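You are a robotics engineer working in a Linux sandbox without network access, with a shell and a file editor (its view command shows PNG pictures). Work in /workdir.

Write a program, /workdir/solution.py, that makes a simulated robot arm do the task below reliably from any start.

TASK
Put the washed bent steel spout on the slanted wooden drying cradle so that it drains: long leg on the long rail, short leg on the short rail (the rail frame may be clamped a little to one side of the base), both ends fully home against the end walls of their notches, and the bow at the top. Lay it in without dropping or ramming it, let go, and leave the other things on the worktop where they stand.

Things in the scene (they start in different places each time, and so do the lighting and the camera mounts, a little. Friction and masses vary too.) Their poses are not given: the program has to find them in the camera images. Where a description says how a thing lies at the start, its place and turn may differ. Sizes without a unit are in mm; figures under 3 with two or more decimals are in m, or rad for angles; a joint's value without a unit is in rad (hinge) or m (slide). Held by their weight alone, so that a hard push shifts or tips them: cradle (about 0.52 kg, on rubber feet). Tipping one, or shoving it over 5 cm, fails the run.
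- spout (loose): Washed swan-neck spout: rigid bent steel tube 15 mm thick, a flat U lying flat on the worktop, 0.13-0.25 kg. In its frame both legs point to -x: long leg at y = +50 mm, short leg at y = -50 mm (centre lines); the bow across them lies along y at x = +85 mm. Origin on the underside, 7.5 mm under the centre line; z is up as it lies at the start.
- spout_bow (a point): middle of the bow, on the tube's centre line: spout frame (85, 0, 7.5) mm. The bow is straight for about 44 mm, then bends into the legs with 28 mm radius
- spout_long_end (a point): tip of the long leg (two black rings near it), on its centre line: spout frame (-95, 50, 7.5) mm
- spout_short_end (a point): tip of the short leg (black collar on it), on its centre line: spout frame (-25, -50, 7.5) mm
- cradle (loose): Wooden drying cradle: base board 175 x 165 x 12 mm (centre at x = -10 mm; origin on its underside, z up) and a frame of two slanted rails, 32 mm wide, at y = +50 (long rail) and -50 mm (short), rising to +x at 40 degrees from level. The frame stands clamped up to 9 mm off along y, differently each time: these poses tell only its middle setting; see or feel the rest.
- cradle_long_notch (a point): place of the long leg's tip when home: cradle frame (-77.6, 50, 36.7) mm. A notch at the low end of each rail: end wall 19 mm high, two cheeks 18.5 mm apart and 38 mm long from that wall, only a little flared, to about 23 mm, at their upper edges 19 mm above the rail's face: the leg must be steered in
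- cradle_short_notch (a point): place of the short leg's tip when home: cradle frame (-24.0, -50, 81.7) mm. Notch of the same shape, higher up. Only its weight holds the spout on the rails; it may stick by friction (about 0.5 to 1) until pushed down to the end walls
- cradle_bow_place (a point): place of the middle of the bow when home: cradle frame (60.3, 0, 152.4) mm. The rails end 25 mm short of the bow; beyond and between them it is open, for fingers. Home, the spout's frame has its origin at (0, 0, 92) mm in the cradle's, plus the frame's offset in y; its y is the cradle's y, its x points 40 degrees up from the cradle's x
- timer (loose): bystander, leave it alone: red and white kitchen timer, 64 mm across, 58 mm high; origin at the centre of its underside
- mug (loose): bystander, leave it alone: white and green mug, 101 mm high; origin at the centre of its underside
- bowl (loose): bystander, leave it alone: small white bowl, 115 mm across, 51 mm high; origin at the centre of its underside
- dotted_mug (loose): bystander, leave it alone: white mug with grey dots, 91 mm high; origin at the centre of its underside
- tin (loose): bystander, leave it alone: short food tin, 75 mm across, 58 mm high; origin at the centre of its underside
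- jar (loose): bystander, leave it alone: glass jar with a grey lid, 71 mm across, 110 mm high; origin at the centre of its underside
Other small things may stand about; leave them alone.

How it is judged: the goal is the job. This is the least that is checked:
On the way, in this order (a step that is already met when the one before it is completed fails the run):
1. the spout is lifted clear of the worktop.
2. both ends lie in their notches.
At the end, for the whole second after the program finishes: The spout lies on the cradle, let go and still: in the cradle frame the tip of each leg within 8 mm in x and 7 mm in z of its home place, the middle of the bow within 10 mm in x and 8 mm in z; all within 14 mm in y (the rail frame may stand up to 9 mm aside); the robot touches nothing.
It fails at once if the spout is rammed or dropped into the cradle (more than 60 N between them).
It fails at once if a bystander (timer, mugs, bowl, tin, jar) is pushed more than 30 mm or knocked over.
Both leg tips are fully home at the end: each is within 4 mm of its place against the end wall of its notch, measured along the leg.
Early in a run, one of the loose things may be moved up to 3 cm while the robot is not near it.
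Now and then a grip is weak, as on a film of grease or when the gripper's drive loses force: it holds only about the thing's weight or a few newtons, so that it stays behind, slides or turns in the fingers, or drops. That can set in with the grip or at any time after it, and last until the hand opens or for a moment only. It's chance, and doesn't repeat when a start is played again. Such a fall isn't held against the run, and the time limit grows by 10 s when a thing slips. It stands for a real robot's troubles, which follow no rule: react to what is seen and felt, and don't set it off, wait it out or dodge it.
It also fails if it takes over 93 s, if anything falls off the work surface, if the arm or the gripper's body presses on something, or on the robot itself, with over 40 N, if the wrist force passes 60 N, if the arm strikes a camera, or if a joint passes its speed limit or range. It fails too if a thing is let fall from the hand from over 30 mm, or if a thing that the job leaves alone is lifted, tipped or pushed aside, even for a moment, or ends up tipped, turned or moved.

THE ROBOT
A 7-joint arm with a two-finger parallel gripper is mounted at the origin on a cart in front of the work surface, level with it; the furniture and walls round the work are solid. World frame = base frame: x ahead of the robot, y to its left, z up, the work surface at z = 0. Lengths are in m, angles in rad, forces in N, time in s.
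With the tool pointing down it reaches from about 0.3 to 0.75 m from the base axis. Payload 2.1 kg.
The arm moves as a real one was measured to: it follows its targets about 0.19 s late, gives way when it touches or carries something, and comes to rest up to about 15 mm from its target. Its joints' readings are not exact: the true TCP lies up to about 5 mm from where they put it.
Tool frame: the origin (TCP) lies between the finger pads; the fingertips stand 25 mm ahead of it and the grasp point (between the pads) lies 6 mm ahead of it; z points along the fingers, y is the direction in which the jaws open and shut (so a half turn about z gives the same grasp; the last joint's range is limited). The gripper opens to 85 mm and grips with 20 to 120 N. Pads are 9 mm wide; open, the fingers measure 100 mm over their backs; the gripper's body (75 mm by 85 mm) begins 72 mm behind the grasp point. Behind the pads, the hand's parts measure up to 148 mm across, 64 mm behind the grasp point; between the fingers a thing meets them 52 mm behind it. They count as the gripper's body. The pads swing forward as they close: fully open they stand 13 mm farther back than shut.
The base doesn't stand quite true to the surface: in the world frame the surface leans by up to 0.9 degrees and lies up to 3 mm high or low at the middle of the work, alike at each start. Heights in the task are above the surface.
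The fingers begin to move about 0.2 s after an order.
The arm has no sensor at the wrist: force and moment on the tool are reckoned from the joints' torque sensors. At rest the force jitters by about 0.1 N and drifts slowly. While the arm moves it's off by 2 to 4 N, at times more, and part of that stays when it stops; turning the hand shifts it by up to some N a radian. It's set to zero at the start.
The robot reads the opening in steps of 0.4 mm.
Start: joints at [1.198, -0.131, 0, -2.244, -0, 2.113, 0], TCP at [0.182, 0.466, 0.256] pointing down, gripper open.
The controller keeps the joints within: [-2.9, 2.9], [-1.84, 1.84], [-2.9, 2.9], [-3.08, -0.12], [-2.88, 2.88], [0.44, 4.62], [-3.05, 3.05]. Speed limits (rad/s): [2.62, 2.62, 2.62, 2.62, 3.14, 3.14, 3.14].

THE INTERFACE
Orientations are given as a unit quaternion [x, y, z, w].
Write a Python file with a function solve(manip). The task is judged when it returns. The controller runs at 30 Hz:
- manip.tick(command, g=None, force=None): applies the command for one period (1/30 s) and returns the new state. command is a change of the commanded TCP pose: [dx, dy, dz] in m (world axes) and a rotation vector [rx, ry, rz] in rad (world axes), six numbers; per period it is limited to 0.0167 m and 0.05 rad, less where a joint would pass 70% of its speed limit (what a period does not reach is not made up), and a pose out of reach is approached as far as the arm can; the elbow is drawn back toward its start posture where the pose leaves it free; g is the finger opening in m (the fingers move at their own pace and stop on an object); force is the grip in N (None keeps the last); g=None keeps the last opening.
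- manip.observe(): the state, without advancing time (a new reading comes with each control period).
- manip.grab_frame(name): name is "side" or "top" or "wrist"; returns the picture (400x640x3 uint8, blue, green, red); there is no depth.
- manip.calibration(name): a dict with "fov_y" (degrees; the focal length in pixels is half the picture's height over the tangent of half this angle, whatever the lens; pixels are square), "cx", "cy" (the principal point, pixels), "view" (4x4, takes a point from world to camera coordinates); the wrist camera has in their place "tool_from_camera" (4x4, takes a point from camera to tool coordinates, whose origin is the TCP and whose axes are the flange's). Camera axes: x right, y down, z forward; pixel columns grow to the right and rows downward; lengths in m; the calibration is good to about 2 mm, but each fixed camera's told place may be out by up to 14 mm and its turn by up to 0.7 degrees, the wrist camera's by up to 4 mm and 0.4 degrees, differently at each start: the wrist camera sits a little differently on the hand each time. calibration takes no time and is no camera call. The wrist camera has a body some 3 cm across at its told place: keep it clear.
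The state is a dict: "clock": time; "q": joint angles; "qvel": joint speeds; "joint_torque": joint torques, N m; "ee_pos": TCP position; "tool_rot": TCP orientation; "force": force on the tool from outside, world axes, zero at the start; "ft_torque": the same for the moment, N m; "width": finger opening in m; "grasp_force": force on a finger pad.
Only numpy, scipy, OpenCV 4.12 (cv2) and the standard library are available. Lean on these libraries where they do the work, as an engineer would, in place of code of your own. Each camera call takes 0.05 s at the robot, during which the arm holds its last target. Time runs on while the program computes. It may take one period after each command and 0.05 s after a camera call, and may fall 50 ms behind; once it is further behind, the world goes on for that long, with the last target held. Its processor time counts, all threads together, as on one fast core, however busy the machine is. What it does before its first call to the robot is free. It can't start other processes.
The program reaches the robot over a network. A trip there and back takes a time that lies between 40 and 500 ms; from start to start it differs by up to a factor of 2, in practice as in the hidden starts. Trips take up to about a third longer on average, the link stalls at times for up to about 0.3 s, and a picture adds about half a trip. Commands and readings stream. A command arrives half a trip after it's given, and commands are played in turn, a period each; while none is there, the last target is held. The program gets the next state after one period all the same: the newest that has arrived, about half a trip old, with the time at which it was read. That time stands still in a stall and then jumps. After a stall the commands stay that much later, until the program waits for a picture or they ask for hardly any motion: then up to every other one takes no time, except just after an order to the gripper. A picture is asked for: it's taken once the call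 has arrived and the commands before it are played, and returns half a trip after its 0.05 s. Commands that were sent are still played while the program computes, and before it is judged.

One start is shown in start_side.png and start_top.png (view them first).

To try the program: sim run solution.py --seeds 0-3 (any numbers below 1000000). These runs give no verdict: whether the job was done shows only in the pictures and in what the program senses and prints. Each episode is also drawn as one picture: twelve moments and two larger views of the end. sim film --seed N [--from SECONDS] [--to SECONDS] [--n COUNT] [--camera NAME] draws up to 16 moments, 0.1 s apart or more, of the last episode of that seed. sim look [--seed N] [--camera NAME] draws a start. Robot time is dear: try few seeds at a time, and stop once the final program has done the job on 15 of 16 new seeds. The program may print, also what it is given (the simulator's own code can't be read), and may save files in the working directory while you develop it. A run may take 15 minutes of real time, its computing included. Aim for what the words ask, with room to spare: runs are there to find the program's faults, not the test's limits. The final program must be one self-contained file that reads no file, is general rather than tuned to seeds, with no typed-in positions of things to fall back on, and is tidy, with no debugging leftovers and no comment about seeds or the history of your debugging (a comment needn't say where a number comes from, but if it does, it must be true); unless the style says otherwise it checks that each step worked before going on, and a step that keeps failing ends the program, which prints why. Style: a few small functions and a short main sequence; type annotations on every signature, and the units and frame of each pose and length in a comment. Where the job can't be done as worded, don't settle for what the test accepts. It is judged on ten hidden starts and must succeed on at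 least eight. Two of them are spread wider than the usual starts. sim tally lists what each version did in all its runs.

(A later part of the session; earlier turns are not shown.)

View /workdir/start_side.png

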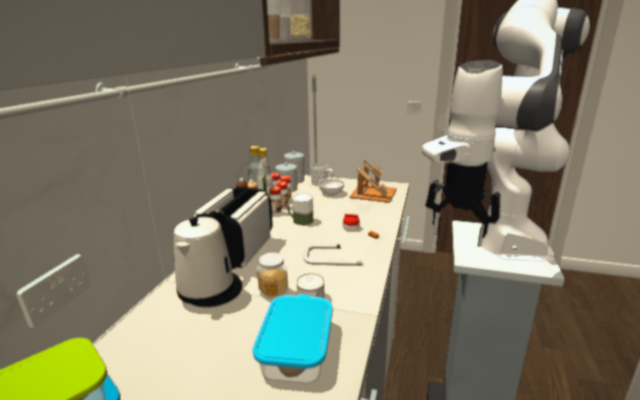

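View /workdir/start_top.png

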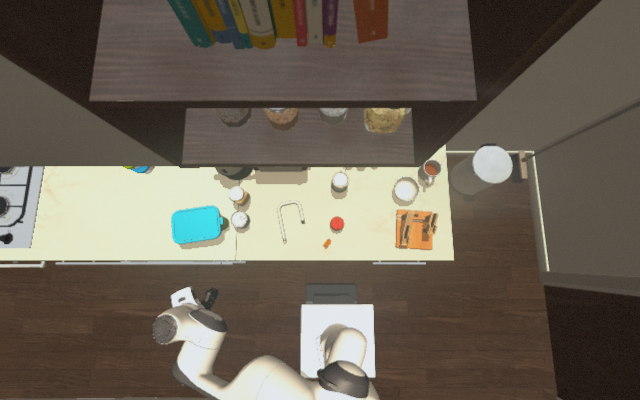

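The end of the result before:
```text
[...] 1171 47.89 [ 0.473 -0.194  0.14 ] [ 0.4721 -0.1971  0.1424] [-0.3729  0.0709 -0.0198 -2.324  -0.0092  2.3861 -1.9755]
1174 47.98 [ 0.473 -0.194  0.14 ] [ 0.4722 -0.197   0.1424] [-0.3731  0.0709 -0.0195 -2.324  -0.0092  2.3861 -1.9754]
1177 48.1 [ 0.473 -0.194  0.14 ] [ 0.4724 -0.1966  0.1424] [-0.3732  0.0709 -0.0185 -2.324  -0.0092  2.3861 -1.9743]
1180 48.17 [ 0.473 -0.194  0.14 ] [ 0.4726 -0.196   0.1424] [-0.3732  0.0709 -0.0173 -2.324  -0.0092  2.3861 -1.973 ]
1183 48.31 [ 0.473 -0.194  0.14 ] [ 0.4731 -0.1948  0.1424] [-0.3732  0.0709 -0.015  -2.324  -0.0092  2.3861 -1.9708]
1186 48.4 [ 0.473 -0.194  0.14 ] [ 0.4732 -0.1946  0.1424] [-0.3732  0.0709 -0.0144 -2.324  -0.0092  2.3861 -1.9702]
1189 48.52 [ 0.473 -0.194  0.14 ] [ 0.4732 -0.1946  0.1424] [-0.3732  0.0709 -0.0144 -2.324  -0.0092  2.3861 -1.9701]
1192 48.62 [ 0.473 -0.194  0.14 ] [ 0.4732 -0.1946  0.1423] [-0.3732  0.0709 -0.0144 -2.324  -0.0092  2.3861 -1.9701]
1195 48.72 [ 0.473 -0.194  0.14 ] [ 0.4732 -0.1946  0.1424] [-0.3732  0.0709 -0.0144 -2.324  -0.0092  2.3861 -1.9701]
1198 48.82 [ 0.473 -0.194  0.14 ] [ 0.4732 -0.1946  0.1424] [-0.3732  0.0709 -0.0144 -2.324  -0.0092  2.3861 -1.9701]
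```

```bash
cd /workdir; cat > dev/kin.py <<'E'
import numpy as np,pickle,cv2
from scipy.spatial.transform import Rotation as R
np.set_printoptions(precision=2,suppress=True,linewidth=170)
DH=[(0,.333,0),(0,0,-1),(0,.316,1),(.0825,0,1),(-.0825,.384,-1),(0,0,1),(.088,.2734,1)]
def fk(q):
    M=np.eye(4);F=[]
    for (a,d,sa),t in zip(DH,q):
        ca=1-abs(sa);c,s=np.cos(t),np.sin(t)
        M=M@np.array([[c,-s,0,a],[s*ca,c*ca,-sa,-sa*d],[s*sa,c*sa,ca,ca*d],[0,0,0,1]]);F.append(M)
    F=np.array(F);ax=F[:,:3,2]
    return M,np.vstack([np.cross(ax,M[:3,3]-F[:,:3,3]).T,ax.T]),F
Q0=np.array([1.198,-.131,0,-2.244,0,2.113,0])
def rv(M):return cv2.Rodrigues(np.ascontiguousarray(M))[0].ravel()
def step(q,P,Rm,k=.01):
    M,J,_=fk(q);Ji=np.linalg.pinv(J)
    return q+Ji@np.r_[P-M[:3,3],rv(Rm@M[:3,:3].T)]+k*(np.eye(7)-Ji@J)@(Q0-q)
def go(q,P,Rm,n=40,k=.03):
    M=fk(q)[0];r=rv(Rm@M[:3,:3].T)
    for u in np.linspace(0,1,n):q=step(q,M[:3,3]+u*(P-M[:3,3]),R.from_rotvec(r*u).as_matrix()@M[:3,:3],k)
    return q
if __name__=='__main__':
    cal,pics,log=pickle.load(open('dev/probe.pkl','rb'))
    for k in(.005,.008,.01,.0125,.0167):
        q=Q0.copy();e=[]
        for i,(P,Q,s) in enumerate(log):
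            q=step(q,P,R.from_quat(Q).as_matrix(),k)
            if i in(104,224,314,404,494,584,704,794,914,1004):e.append(q-s['q'])
        print(k,np.abs(e).max(0))
    E=lambda a,v:R.from_euler(a,v,degrees=True).as_matrix()
    for x in(.45,.62):
      for y in(-.4,-.25,-.1,.1,.25,.35):
        for c in(-25,0,25):
            o=[]
            for sg in(1,-1):
                P=np.array([x,y,0])+E('z',c)@[.056,0,.157]
                q=go(Q0,np.array([.45,0,.25]),E('x',180))
                q=go(q,P+[-.03,0,.08],E('z',c)@E('y',-40)@E('z',90*sg)@E('x',180))
                q2=go(q,P,E('z',c)@E('y',-40)@E('z',90*sg)@E('x',180),k=.1)
                o+=[np.round(q[6],2),q2]
            print(x,y,c,*o)
E
python3 dev/kin.py
```

```text
0.005 [0.74 0.05 0.74 0.03 0.12 0.03 0.08]
0.008 [0.76 0.07 0.76 0.03 0.14 0.03 0.09]
0.01 [0.75 0.08 0.76 0.03 0.15 0.04 0.11]
0.0125 [0.79 0.09 0.77 0.03 0.17 0.04 0.12]
0.0167 [0.85 0.12 0.83 0.03 0.21 0.05 0.15]
0.45 -0.4 -25 -1.45 [ 1.09 -0.88 -1.9  -2.18 -1.68  2.8  -0.78] 1.05 [ 1.62 -0.39 -2.24 -2.33  0.67  3.29  0.54]
0.45 -0.4 0 -1.93 [ 1.02 -1.05 -1.84 -2.2  -1.15  2.76 -1.73] 0.13 [ 1.26 -0.56 -1.99 -2.3   0.25  3.01  0.41]
0.45 -0.4 25 -2.4 [ 1.   -1.31 -1.7  -2.09 -0.92  2.38 -2.35] -0.28 [ 1.16 -0.74 -1.92 -2.16 -0.01  2.63  0.21]
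0.45 -0.25 -25 -0.81 [ 0.12  0.16 -0.81 -2.61 -0.73  3.52 -0.99] 1.28 [ 1.53 -0.3  -1.87 -2.6   0.8   3.53  0.68]
0.45 -0.25 0 -1.59 [ 1.16 -0.56 -1.94 -2.49 -1.28  3.18 -1.24] 0.54 [ 1.17 -0.46 -1.64 -2.6   0.62  3.27  0.32]
0.45 -0.25 25 -2.14 [ 0.98 -1.09 -1.71 -2.46 -1.01  2.69 -2.06] 0.1 [ 1.08 -0.48 -1.65 -2.52  0.52  2.87 -0.01]
0.45 -0.1 -25 -0.25 [ 0.75 -0.11 -1.12 -2.55 -2.05  3.    0.48] 1.85 [ 0.35  0.03 -0.33 -2.77  0.78  3.55  1.2 ]
0.45 -0.1 0 -1.06 [ 0.36  0.04 -0.83 -2.75 -0.87  3.57 -1.1 ] 1.03 [ 1.28 -0.34 -1.43 -2.81  0.5   3.51  0.78]
0.45 -0.1 25 -1.79 [ 1.15 -0.69 -1.72 -2.67 -1.14  3.08 -1.61] 0.44 [ 1.12 -0.5  -1.35 -2.74  0.68  3.18  0.12]
0.45 0.1 -25 0.1 [ 0.66 -0.11 -0.46 -2.62 -1.54  2.71  0.45] 2.52 [-1.15 -0.62  1.7  -2.71  0.9   3.15  1.79]
0.45 0.1 0 -0.27 [ 0.84 -0.06 -0.76 -2.53 -2.1   3.05  0.56] 1.8 [ 0.56  0.03 -0.1  -2.77  0.79  3.55  1.19]
0.45 0.1 25 -1.14 [ 0.61  0.03 -0.64 -2.76 -0.84  3.56 -1.13] 0.96 [ 1.71 -0.33 -1.43 -2.82  0.44  3.5   0.83]
0.45 0.25 -25 0.26 [ 0.88  0.05 -0.31 -2.43 -1.21  2.54  0.45] 3.13 [-0.98 -1.07  1.72 -2.46  0.99  2.7   2.07]
0.45 0.25 0 -0.02 [ 0.81  0.05 -0.37 -2.45 -1.59  2.88  0.37] 2.47 [-1.18 -0.48  1.94 -2.55  0.96  3.25  1.5 ]
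0.45 0.25 25 -0.54 [ 0.25  0.13  0.12 -2.29 -2.35  3.18  0.72] 1.58 [ 0.66  0.1  -0.07 -2.67  0.28  3.48  1.43]
0.45 0.35 -25 0.31 [ 1.04  0.21 -0.3  -2.22 -1.01  2.44  0.42] 3.46 [ 1.18  0.22 -0.44 -2.23 -0.98  2.46  3.54]
0.45 0.35 0 0.05 [ 0.96  0.18 -0.32 -2.3  -1.32  2.78  0.28] 3.16 [ 1.03  0.18 -0.39 -2.3  -1.3   2.79  3.42]
0.45 0.35 25 -0.36 [ 0.81  0.22 -0.29 -2.23 -1.74  3.14  0.28] 2.69 [ 0.74  0.22 -0.22 -2.24 -1.74  3.12  3.41]
0.62 -0.4 -25 -2.29 [-0.87  0.61  0.29 -1.86 -0.28  3.13 -1.55] 0.59 [-0.14  0.64 -0.41 -1.74  1.2   2.91  0.5 ]
0.62 -0.4 0 -3.0 [-0.48  0.58 -0.1  -1.72  1.1   2.69 -3.04] 0.11 [-0.23  0.62 -0.41 -1.7   1.28  2.57  0.04]
0.62 -0.4 25 -2.43 [ 1.52 -1.42 -1.72 -1.59 -0.99  2.31 -2.26] -0.19 [-0.37  0.66 -0.36 -1.58  1.14  2.22 -0.22]
0.62 -0.25 -25 -1.7 [-0.33  0.42 -0.14 -2.12 -0.51  3.25 -1.04] 1.01 [ 0.11  0.49 -0.38 -2.    1.22  3.14  0.62]
0.62 -0.25 0 -2.91 [-0.05  0.43 -0.3  -1.98  1.39  2.84 -3.12] 0.21 [ 0.12  0.46 -0.49 -1.97  1.46  2.77  0.01]
0.62 -0.25 25 -2.22 [ 1.51 -1.23 -1.8  -1.94 -1.09  2.58 -1.93] -0.14 [ 0.    0.46 -0.48 -1.92  1.3   2.42 -0.25]
0.62 -0.1 -25 -0.57 [ 0.47  0.41 -0.73 -2.25 -0.6   3.26 -0.63] 2.61 [ 0.62  0.47 -0.64 -2.19  0.95  3.23  1.16]
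0.62 -0.1 0 -2.6 [ 0.18  0.35 -0.22 -2.09  1.53  3.06 -3.08] 0.54 [ 0.41  0.38 -0.47 -2.09  1.59  2.99  0.06]
0.62 -0.1 25 -2.07 [ 1.67 -1.05 -1.87 -2.11 -1.29  2.77 -1.48] 0.03 [ 0.31  0.34 -0.49 -2.1   1.43  2.64 -0.2 ]
0.62 0.1 -25 -0.1 [ 0.77  0.37 -0.67 -2.15 -0.99  2.95 -0.  ] 3.06 [ 1.3   0.7  -1.07 -2.21  0.61  3.05  1.91]
0.62 0.1 0 -0.81 [ 0.6   0.37 -0.55 -2.25 -0.64  3.3  -0.75] 2.32 [ 0.62  0.39 -0.32 -2.2   0.93  3.29  0.98]
0.62 0.1 25 -2.78 [ 0.43  0.33 -0.18 -2.1   1.49  2.99 -3.16] 0.39 [ 0.58  0.35 -0.34 -2.1   1.53  2.94 -0.02]
0.62 0.25 -25 -0.01 [ 0.91  0.46 -0.54 -1.98 -0.81  2.72  0.03] 3.16 [ 1.51  0.9  -1.14 -2.01  0.53  2.8   2.25]
0.62 0.25 0 -0.43 [ 0.86  0.46 -0.57 -2.07 -0.75  3.11 -0.41] 2.67 [ 1.27  0.64 -0.82 -2.06  0.8   3.1   1.48]
0.62 0.25 25 -1.8 [ 0.18  0.44  0.12 -2.1  -0.62  3.25 -1.1 ] 1.01 [ 0.55  0.44 -0.04 -2.03  1.09  3.18  0.55]
0.62 0.35 -25 0.01 [ 0.98  0.58 -0.47 -1.77 -0.67  2.56  0.01] 3.16 [ 1.52  0.99 -1.12 -1.79  0.41  2.63  2.48]
0.62 0.35 0 -0.36 [ 0.91  0.55 -0.47 -1.89 -0.69  2.95 -0.35] 2.68 [ 1.41  0.82 -0.92 -1.89  0.66  2.95  1.79]
0.62 0.35 25 -1.22 [ 0.5   0.52 -0.05 -1.94 -0.56  3.16 -0.99] 1.43 [ 0.9   0.57 -0.32 -1.91  0.8   3.13  1.02]
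```

```bash
cd /workdir; mkdir -p dev/top; for s in $(seq 0 11); do cp pics/look_$((s+1)).png dev/top/$s.png; done; time for s in $(seq 12 71); do p=$(sim look --seed $s --camera top | awk '{print $2}'); mv $p dev/top/$s.png; done
python3 -c "
import cv2,numpy as np
ims=[cv2.imread(f'dev/top/{i}.png') for i in range(12,72)]
c=[cv2.resize(i[150:275,210:460],None,fx=1.5,fy=1.5,interpolation=cv2.INTER_CUBIC) for i in ims]
for i,k in enumerate(c): cv2.putText(k,str(i+12),(3,180),0,.6,(0,0,255),2)
for j in (0,1): cv2.imwrite(f'dev/m{j}.png',np.vstack([np.hstack(c[i:i+5]) for i in range(30*j,30*j+30,5)]))"
cat > dev/an2.py <<'E'
import sys;sys.path.insert(0,'dev')
from kin import *
np.set_printoptions(precision=3)
cal,pics,log=pickle.load(open('dev/probe.pkl','rb'))
for mode in('all','q3','q13','no7'):
 for lam in(1e-3,.05):
  for k in(.005,.01,.02,.033,.05):
    q=Q0.copy();e=[]
    for i,(P,Q,s) in enumerate(log):
        M,J,_=fk(q);Ji=J.T@np.linalg.inv(J@J.T+lam**2*np.eye(6))
        w={'all':np.ones(7),'q3':np.eye(7)[2],'q13':np.eye(7)[2]+np.eye(7)[0],'no7':1-np.eye(7)[6]-np.eye(7)[0]}[mode]
        q=q+Ji@np.r_[P-M[:3,3],rv(R.from_quat(Q).as_matrix()@M[:3,:3].T)]+k*(np.eye(7)-np.linalg.pinv(J)@J)@(w*(Q0-q))
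        if i in(104,224,314,404,494,584,704,794,914,1004,1200):e.append(q-s['q'])
    print(mode,lam,k,np.abs(e).max(0))
E
python3 dev/an2.py
```

View /workdir/dev/m0.png

View /workdir/dev/m1.png

View /workdir/dev/p5.png

```text
all 0.001 0.005 [0.741 0.048 0.743 0.029 0.12  0.033 0.077]
all 0.001 0.01 [0.755 0.078 0.757 0.029 0.152 0.036 0.106]
all 0.001 0.02 [0.907 0.147 0.88  0.029 0.245 0.055 0.176]
all 0.001 0.033 [1.691 0.744 1.635 0.054 0.825 0.239 0.587]
all 0.001 0.05 [1.691 0.743 1.635 0.057 0.824 0.239 0.587]
all 0.05 0.005 [0.741 0.048 0.743 0.029 0.12  0.033 0.077]
all 0.05 0.01 [0.755 0.078 0.757 0.029 0.152 0.036 0.106]
all 0.05 0.02 [0.907 0.147 0.88  0.029 0.245 0.055 0.176]
all 0.05 0.033 [1.691 0.744 1.635 0.054 0.825 0.239 0.587]
all 0.05 0.05 [1.691 0.743 1.635 0.057 0.824 0.239 0.587]
q3 0.001 0.005 [0.217 0.027 0.219 0.029 0.07  0.03  0.056]
q3 0.001 0.01 [0.112 0.026 0.113 0.029 0.047 0.03  0.041]
q3 0.001 0.02 [0.055 0.026 0.063 0.029 0.03  0.029 0.029]
q3 0.001 0.033 [0.117 0.026 0.109 0.029 0.038 0.029 0.034]
q3 0.001 0.05 [0.185 0.026 0.177 0.029 0.045 0.029 0.043]
q3 0.05 0.005 [0.217 0.027 0.219 0.029 0.07  0.03  0.057]
q3 0.05 0.01 [0.111 0.026 0.113 0.029 0.047 0.03  0.041]
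q3 0.05 0.02 [0.055 0.026 0.063 0.029 0.03  0.029 0.029]
q3 0.05 0.033 [0.117 0.026 0.109 0.029 0.038 0.029 0.034]
q3 0.05 0.05 [0.185 0.026 0.177 0.029 0.045 0.029 0.043]
q13 0.001 0.005 [0.773 0.035 0.775 0.029 0.124 0.034 0.086]
q13 0.001 0.01 [0.779 0.037 0.781 0.029 0.132 0.035 0.091]
q13 0.001 0.02 [0.778 0.037 0.78  0.029 0.139 0.036 0.096]
q13 0.001 0.033 [0.778 0.037 0.78  0.029 0.143 0.037 0.099]
q13 0.001 0.05 [0.777 0.037 0.779 0.029 0.146 0.037 0.1  ]
q13 0.05 0.005 [0.773 0.035 0.775 0.029 0.124 0.034 0.086]
q13 0.05 0.01 [0.779 0.037 0.781 0.029 0.132 0.035 0.091]
q13 0.05 0.02 [0.778 0.037 0.78  0.029 0.139 0.036 0.096]
q13 0.05 0.033 [0.778 0.037 0.78  0.029 0.143 0.037 0.099]
q13 0.05 0.05 [0.777 0.037 0.779 0.029 0.146 0.037 0.1  ]
no7 0.001 0.005 [0.208 0.026 0.21  0.029 0.065 0.03  0.053]
no7 0.001 0.01 [0.107 0.026 0.109 0.029 0.042 0.03  0.036]
no7 0.001 0.02 [0.034 0.027 0.03  0.029 0.029 0.029 0.026]
no7 0.001 0.033 [0.122 0.027 0.114 0.029 0.04  0.029 0.035]
no7 0.001 0.05 [0.189 0.026 0.181 0.029 0.048 0.029 0.046]
no7 0.05 0.005 [0.207 0.026 0.209 0.029 0.065 0.03  0.053]
no7 0.05 0.01 [0.106 0.026 0.108 0.029 0.042 0.03  0.036]
no7 0.05 0.02 [0.034 0.027 0.029 0.029 0.029 0.029 0.026]
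no7 0.05 0.033 [0.122 0.027 0.114 0.029 0.04  0.029 0.035]
no7 0.05 0.05 [0.189 0.026 0.181 0.029 0.048 0.029 0.046]

real	4m5.104s
user	0m2.080s
sys	0m0.745s
```

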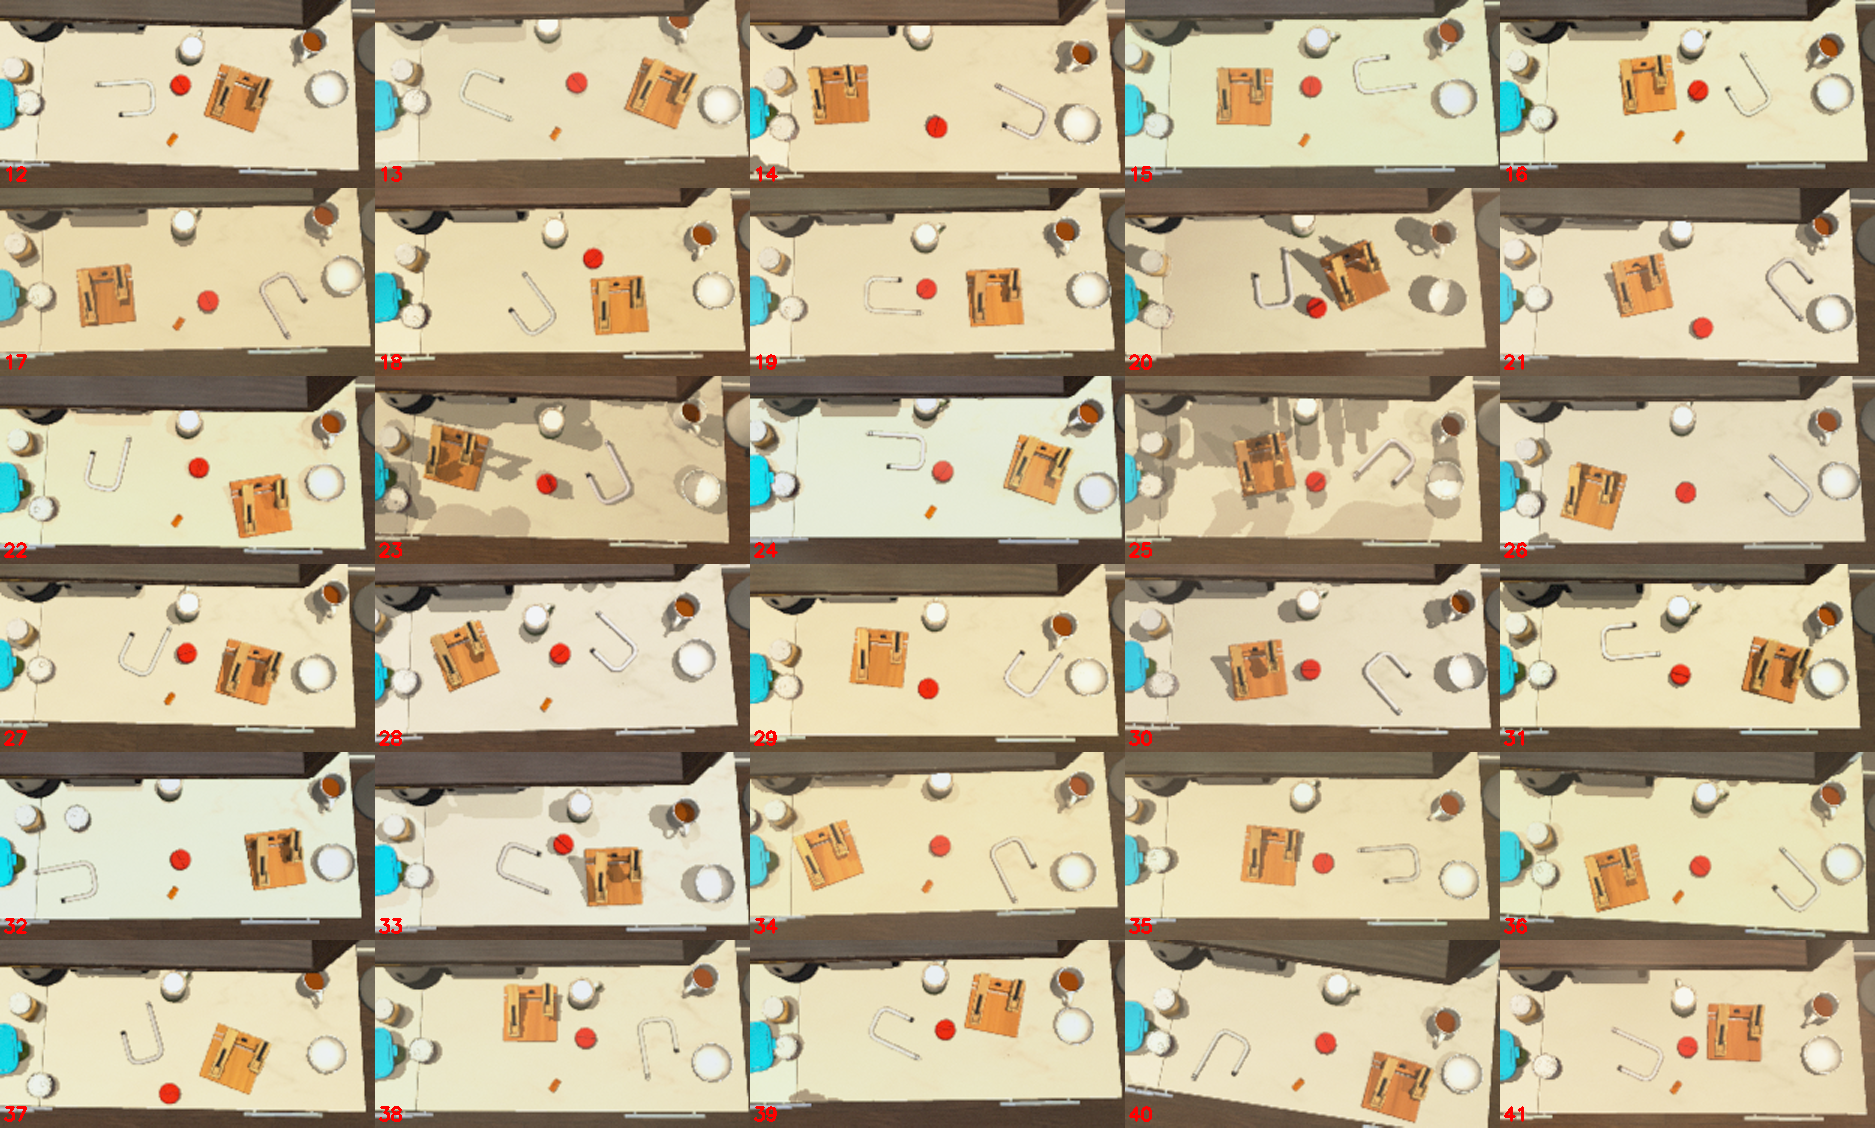

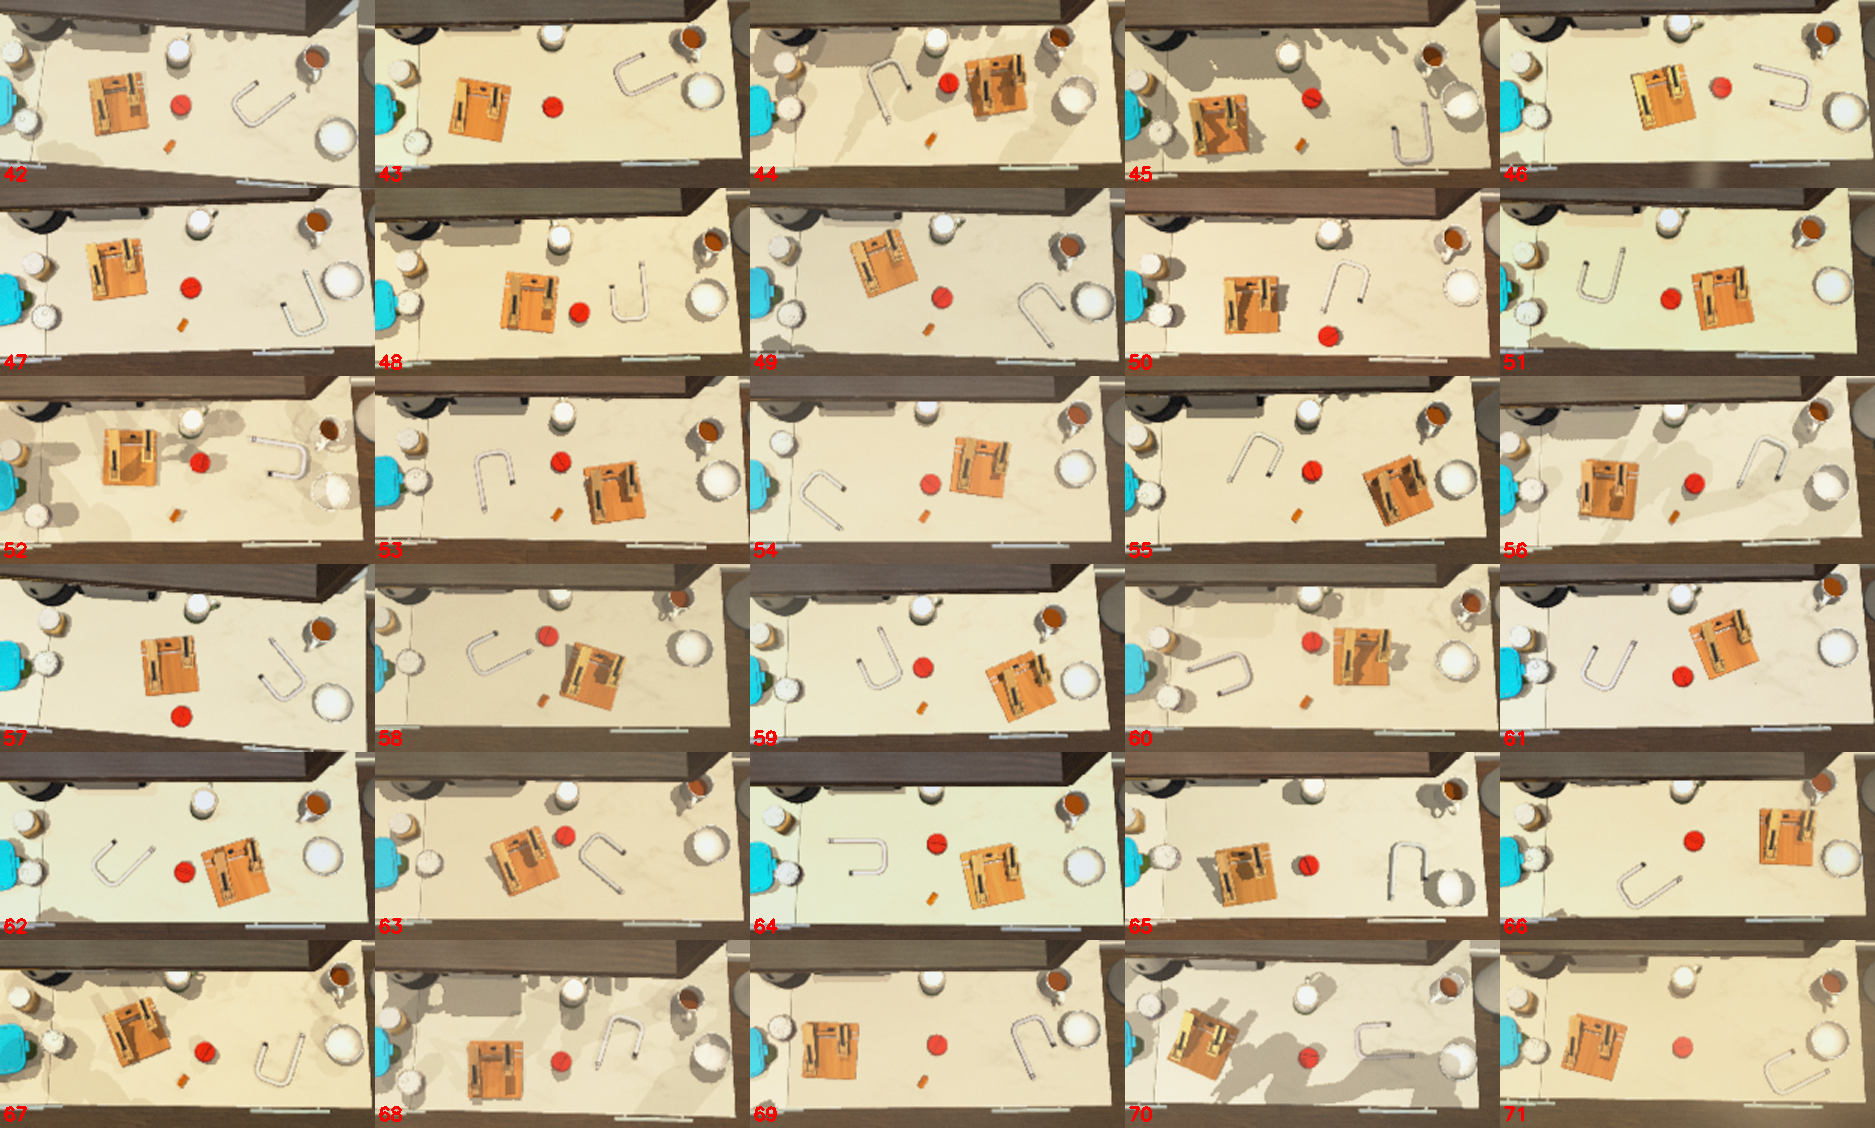

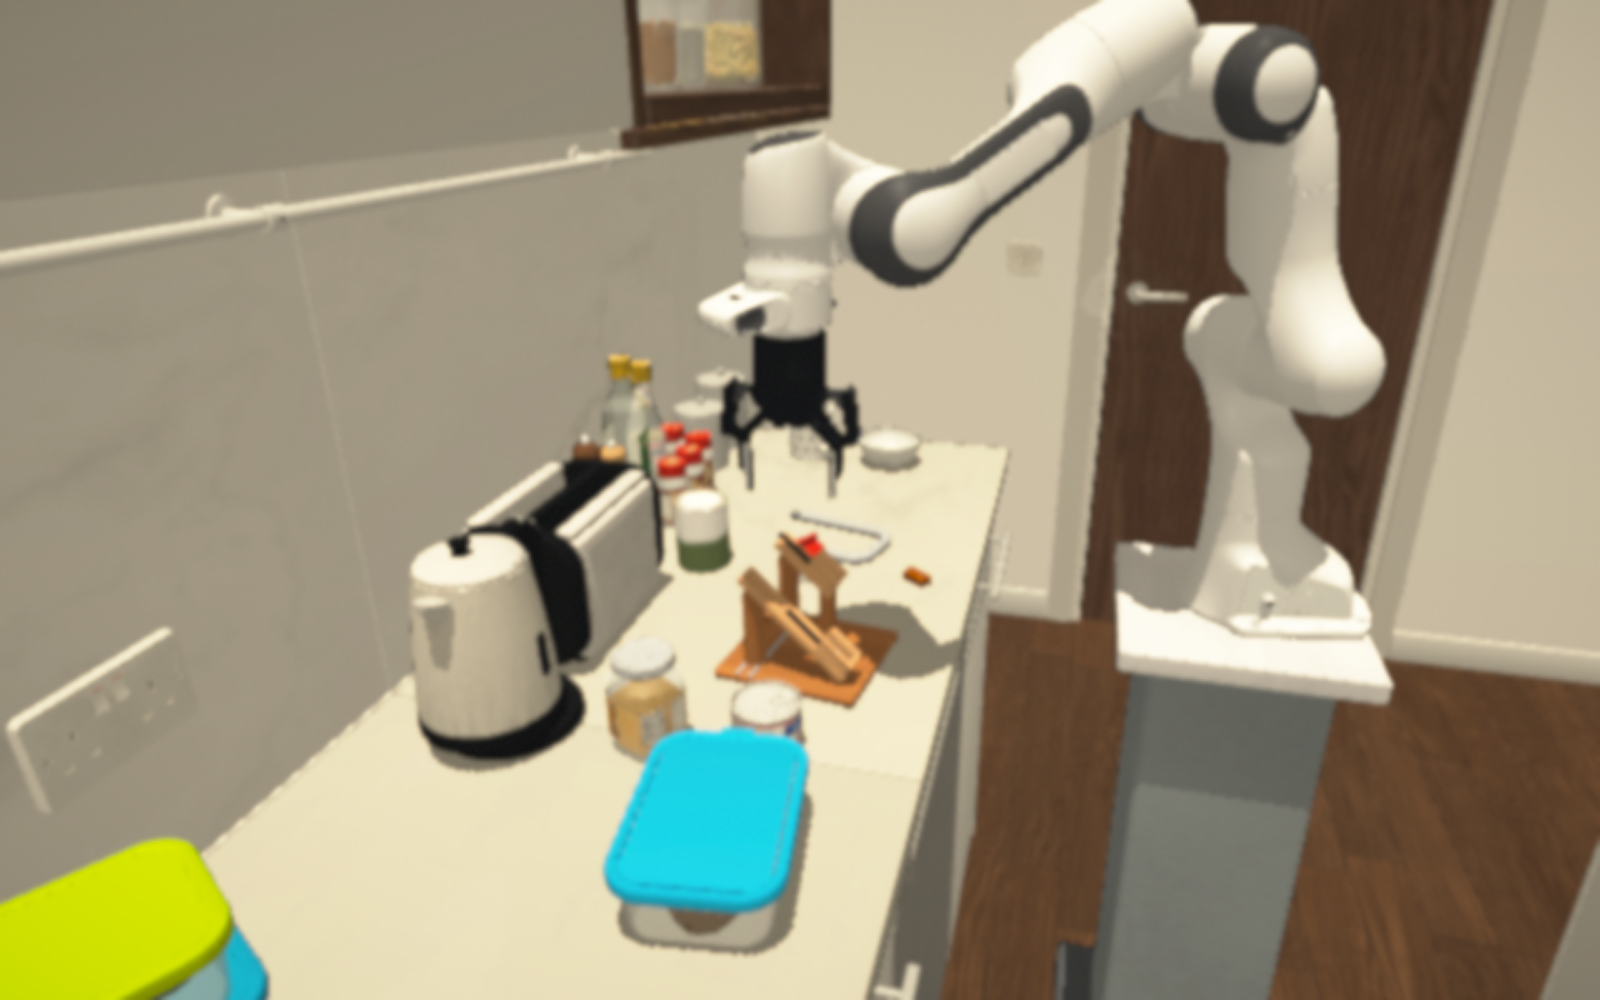

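```bash
cd /workdir; sed -i 's/@(Q0-q)$/@((Q0-q)*[0,1,1,1,1,1,0])/' dev/kin.py; cat > dev/an3.py <<'E'
import sys;sys.path.insert(0,'dev')
from kin import *
np.set_printoptions(precision=3)
cal,pics,log=pickle.load(open('dev/probe.pkl','rb'))
def ray(n,u,v):
    C=cal[n];f=200/np.tan(np.radians(C['fov_y'])/2);W=np.linalg.inv(C['view']);d=W[:3,:3]@[(u-C['cx'])/f,(v-C['cy'])/f,1];return W[:3,3],d
def tri(a,b):
    t=np.linalg.lstsq(np.c_[a[1],-b[1]],b[0]-a[0])[0];return a[0]+t[0]*a[1],b[0]+t[1]*b[1]
print(ray('side',0,0)[0],ray('top',0,0)[0])
print(tri(ray('side',621/2.5,147/2.5),ray('top',185,166)),tri(ray('side',830/2.5,117/2.5),ray('top',424,169)))
def at(n,u,v,z):
    o,d=ray(n,u,v);return o+d*(z-o[2])/d[2]
for n,u,v in[('toaster',665,585),('toaster',590,668),('kettle',583,712),('mug',702,560),('spice',712,500),('edge',1005,450),('edge',870,990)]:print(n,at('side',u/2.5,v/2.5,0))
o,d=ray('side',645/2.5,475/2.5);print(o+d*(.75-o[0])/d[0])
for u,v in[(205,170),(450,170),(205,262),(455,262)]:print(at('top',u,v,0))
np.set_printoptions(precision=2)
E=lambda a,v:R.from_euler(a,v,degrees=True).as_matrix()
for tilt in(15,20,25):
  for x in(.43,.63):
    for y in(-.4,-.1,.15,.4):
        o=[]
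        for c in(-25,0,25):
            P=np.array([x,y,0])+E('z',c)@[.01,.05,.135]
            q=go(Q0,np.array([.45,0,.25]),E('x',180))
            q=go(q,P,E('z',c)@E('y',-tilt)@E('x',180),k=.1)
            J=fk(q)[1]*np.array([1,1,1,.3,.3,.3])[:,None]
            o+=[q[2:],np.linalg.svd(J)[1][-1].round(3)]
        print(tilt,x,y,*o)
print('pick')
for tilt in(20,):
  for x in(.38,.5,.66):
    for y in(-.4,-.1,.4):
        o=[]
        for c in(-170,-90,0,90,170):
            az=np.degrees(np.arctan2(y,x));P=np.array([x,y,.025])
            q=go(Q0,np.array([.45,0,.25]),E('x',180))
            q=go(q,P+[0,0,.2],E('z',az+c/2)@E('x',180))
            q=go(q,P,E('z',az+c)@E('y',tilt)@E('x',180),k=.1)
            o+=[q[3:]]
        print(tilt,x,y,*o)
E
python3 dev/an3.py
python3 -c "
import cv2,numpy as np,pickle
cal,pics,log=pickle.load(open('dev/probe.pkl','rb'))
def ch(i):
    L=np.log(cv2.GaussianBlur(i.astype('f4'),(0,0),.6)+4);return np.clip((L[...,2]+L[...,1]-2*L[...,0])/2*500+30,0,255).astype('u1')
a=np.hstack([ch(pics[i][1]) for i in(13,14,15)])
b=np.hstack([cv2.resize(ch(cv2.imread(f'dev/top/{i}.png'))[130:290,200:456],(640,400)) for i in(25,30,70)])
c=np.hstack([cv2.resize(ch(cv2.imread(f'dev/top/{i}.png'))[130:290,200:456],(640,400)) for i in(13,28,44)])
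cv2.imwrite('dev/m.png',np.vstack([a,b,c]))"
```

View /workdir/dev/m.png

```text
[0.223 1.262 0.642] [0.348 0.085 1.408]
(array([0.607, 0.462, 0.583]), array([0.613, 0.465, 0.586])) (array([ 0.599, -0.207,  0.574]), array([ 0.605, -0.206,  0.575]))
toaster [0.737 0.172 0.   ]
toaster [0.743 0.382 0.   ]
kettle [0.71  0.463 0.   ]
mug [0.715 0.091 0.   ]
spice [ 0.776 -0.113 -0.   ]
edge [ 0.34  -0.446  0.   ]
edge [0.333 0.73  0.   ]
[0.75  0.177 0.161]
[0.781 0.638 0.   ]
[ 0.777 -0.53   0.   ]
[0.35  0.608 0.   ]
[ 0.347 -0.517  0.   ]
15 0.43 -0.4 [-0.18 -2.33  0.22  2.73 -0.41] 0.081 [-0.22 -2.34  0.41  2.63 -1.04] 0.092 [-0.27 -2.3   0.46  2.47 -1.56] 0.114
15 0.43 -0.1 [ 0.   -2.71 -0.24  2.81  0.53] 0.07 [-0.11 -2.8   0.03  2.85 -0.15] 0.07 [-0.25 -2.82  0.23  2.77 -0.81] 0.079
15 0.43 0.15 [ 0.13 -2.53 -0.42  2.64  1.23] 0.09 [ 0.13 -2.64 -0.28  2.78  0.69] 0.071 [ 0.04 -2.73  0.01  2.84  0.  ] 0.067
15 0.43 0.4 [ 0.04 -1.94 -0.38  2.36  1.54] 0.119 [ 0.06 -2.08 -0.37  2.52  1.13] 0.111 [ 0.08 -2.2  -0.27  2.67  0.62] 0.093
15 0.63 -0.4 [-0.09 -1.65  0.11  2.5  -0.13] 0.107 [-0.04 -1.71  0.24  2.47 -0.7 ] 0.109 [-0.02 -1.7   0.32  2.35 -1.22] 0.107
15 0.63 -0.1 [-0.11 -2.03 -0.11  2.62  0.47] 0.105 [-0.05 -2.12  0.08  2.68 -0.14] 0.096 [-0.02 -2.16  0.29  2.63 -0.78] 0.098
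15 0.63 0.15 [-0.09 -1.86 -0.23  2.49  0.94] 0.113 [-0.04 -2.   -0.13  2.62  0.43] 0.107 [ 0.02 -2.1   0.06  2.67 -0.18] 0.098
15 0.63 0.4 [-0.09 -1.18 -0.2   2.13  1.19] 0.07 [-0.05 -1.41 -0.18  2.33  0.76] 0.09 [ 0.01 -1.58 -0.09  2.47  0.27] 0.103
20 0.43 -0.4 [-0.16 -2.39  0.35  2.86 -0.53] 0.061 [-0.24 -2.38  0.61  2.69 -1.22] 0.08 [-0.3  -2.31  0.61  2.47 -1.71] 0.111
20 0.43 -0.1 [ 0.09 -2.77 -0.41  2.93  0.68] 0.05 [-0.15 -2.86  0.07  2.99 -0.19] 0.052 [-0.37 -2.87  0.35  2.87 -0.94] 0.063
20 0.43 0.15 [ 0.18 -2.55 -0.61  2.67  1.41] 0.081 [ 0.2  -2.69 -0.48  2.88  0.87] 0.053 [ 0.04 -2.8   0.01  2.99  0.  ] 0.047
20 0.43 0.4 [ 0.04 -1.96 -0.51  2.36  1.65] 0.118 [ 0.06 -2.12 -0.54  2.58  1.28] 0.101 [ 0.07 -2.27 -0.42  2.78  0.76] 0.075
20 0.63 -0.4 [-0.08 -1.76  0.13  2.65 -0.16] 0.112 [-0.01 -1.8   0.34  2.59 -0.8 ] 0.107 [ 0.01 -1.74  0.44  2.4  -1.33] 0.109
20 0.63 -0.1 [-0.14 -2.1  -0.21  2.75  0.56] 0.087 [-0.04 -2.2   0.12  2.83 -0.18] 0.075 [ 0.   -2.22  0.45  2.73 -0.93] 0.082
20 0.63 0.15 [-0.12 -1.92 -0.36  2.57  1.06] 0.106 [-0.07 -2.08 -0.22  2.75  0.51] 0.088 [ 0.03 -2.18  0.11  2.81 -0.23] 0.078
20 0.63 0.4 [-0.12 -1.26 -0.28  2.2   1.26] 0.077 [-0.08 -1.51 -0.26  2.45  0.84] 0.097 [-0.01 -1.69 -0.13  2.62  0.31] 0.11
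25 0.43 -0.4 [-0.13 -2.44  0.59  2.98 -0.74] 0.043 [-0.28 -2.4   0.84  2.73 -1.44] 0.073 [-0.34 -2.32  0.76  2.44 -1.85] 0.112
25 0.43 -0.1 [ 0.26 -2.8  -0.68  3.04  0.92] 0.031 [-0.23 -2.93  0.11  3.14 -0.23] 0.036 [-0.55 -2.92  0.47  2.97 -1.08] 0.05
25 0.43 0.15 [ 0.24 -2.57 -0.81  2.68  1.61] 0.076 [ 0.36 -2.72 -0.77  2.97  1.14] 0.038 [ 0.04 -2.87  0.01  3.14  0.  ] 0.029
25 0.43 0.4 [ 0.05 -1.97 -0.64  2.35  1.77] 0.117 [ 0.07 -2.15 -0.72  2.61  1.45] 0.094 [ 0.05 -2.31 -0.66  2.87  0.97] 0.059
25 0.63 -0.4 [-0.07 -1.84  0.16  2.8  -0.19] 0.094 [ 0.04 -1.86  0.47  2.69 -0.92] 0.095 [ 0.02 -1.78  0.58  2.43 -1.46] 0.108
25 0.63 -0.1 [-0.2  -2.16 -0.36  2.88  0.7 ] 0.069 [-0.01 -2.27  0.18  2.97 -0.23] 0.055 [ 0.03 -2.26  0.67  2.8  -1.13] 0.069
25 0.63 0.15 [-0.16 -1.97 -0.52  2.64  1.21] 0.096 [-0.13 -2.14 -0.35  2.88  0.64] 0.07 [ 0.07 -2.25  0.19  2.96 -0.3 ] 0.058
25 0.63 0.4 [-0.15 -1.32 -0.37  2.26  1.35] 0.083 [-0.12 -1.59 -0.36  2.56  0.95] 0.101 [-0.04 -1.78 -0.18  2.76  0.36] 0.099
pick
20 0.38 -0.4 [-2.46  0.58  3.18  2.43] [-2.15  0.54  2.49  1.02] [-1.82  0.02  2.07 -0.02] [-2.16 -0.47  2.51 -1.06] [-2.47 -0.4   3.19 -2.59]
20 0.38 -0.1 [-2.65  2.12  3.11  1.07] [-2.66  0.77  2.62  0.76] [-2.43  0.01  2.33 -0.01] [-2.66 -0.76  2.63 -0.77] [-2.64 -2.15  3.12 -1.02]
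20 0.38 0.4 [-2.47  0.48  3.19  2.52] [-2.16  0.5   2.5   1.04] [-1.82 -0.    2.07  0.  ] [-2.16 -0.51  2.49 -1.04] [-2.47 -0.5   3.18 -2.5 ]
20 0.5 -0.4 [-2.17  0.38  3.03  2.63] [-1.81  0.41  2.37  1.15] [-1.35  0.01  1.86 -0.01] [-1.81 -0.37  2.38 -1.18] [-2.18 -0.29  3.04 -2.7 ]
20 0.5 -0.1 [-2.57  0.77  3.25  2.27] [-2.3   0.59  2.53  0.96] [-2.    0.02  2.15 -0.01] [-2.3  -0.55  2.55 -0.98] [-2.59 -0.62  3.26 -2.39]
20 0.5 0.4 [-2.17  0.33  3.03  2.66] [-1.81  0.39  2.37  1.17] [-1.35 -0.    1.86  0.  ] [-1.81 -0.39  2.37 -1.17] [-2.17 -0.33  3.03 -2.66]
20 0.66 -0.4 [-1.63  0.21  2.77  2.79] [-1.03  0.25  2.05  1.34] [ 2.09 -0.    0.3  -0.  ] [-1.03 -0.25  2.05 -1.34] [-1.63 -0.19  2.77 -2.8 ]
20 0.66 -0.1 [-2.07  0.32  2.98  2.67] [-1.69  0.37  2.32  1.2 ] [-1.15  0.    1.77 -0.  ] [-1.69 -0.35  2.33 -1.21] [-2.08 -0.28  2.99 -2.71]
20 0.66 0.4 [-1.63  0.2   2.77  2.79] [-1.03  0.25  2.05  1.34] [ 94.41  -9.69 -42.66   6.57] [-1.03 -0.25  2.05 -1.34] [-1.63 -0.2   2.77 -2.8 ]
```

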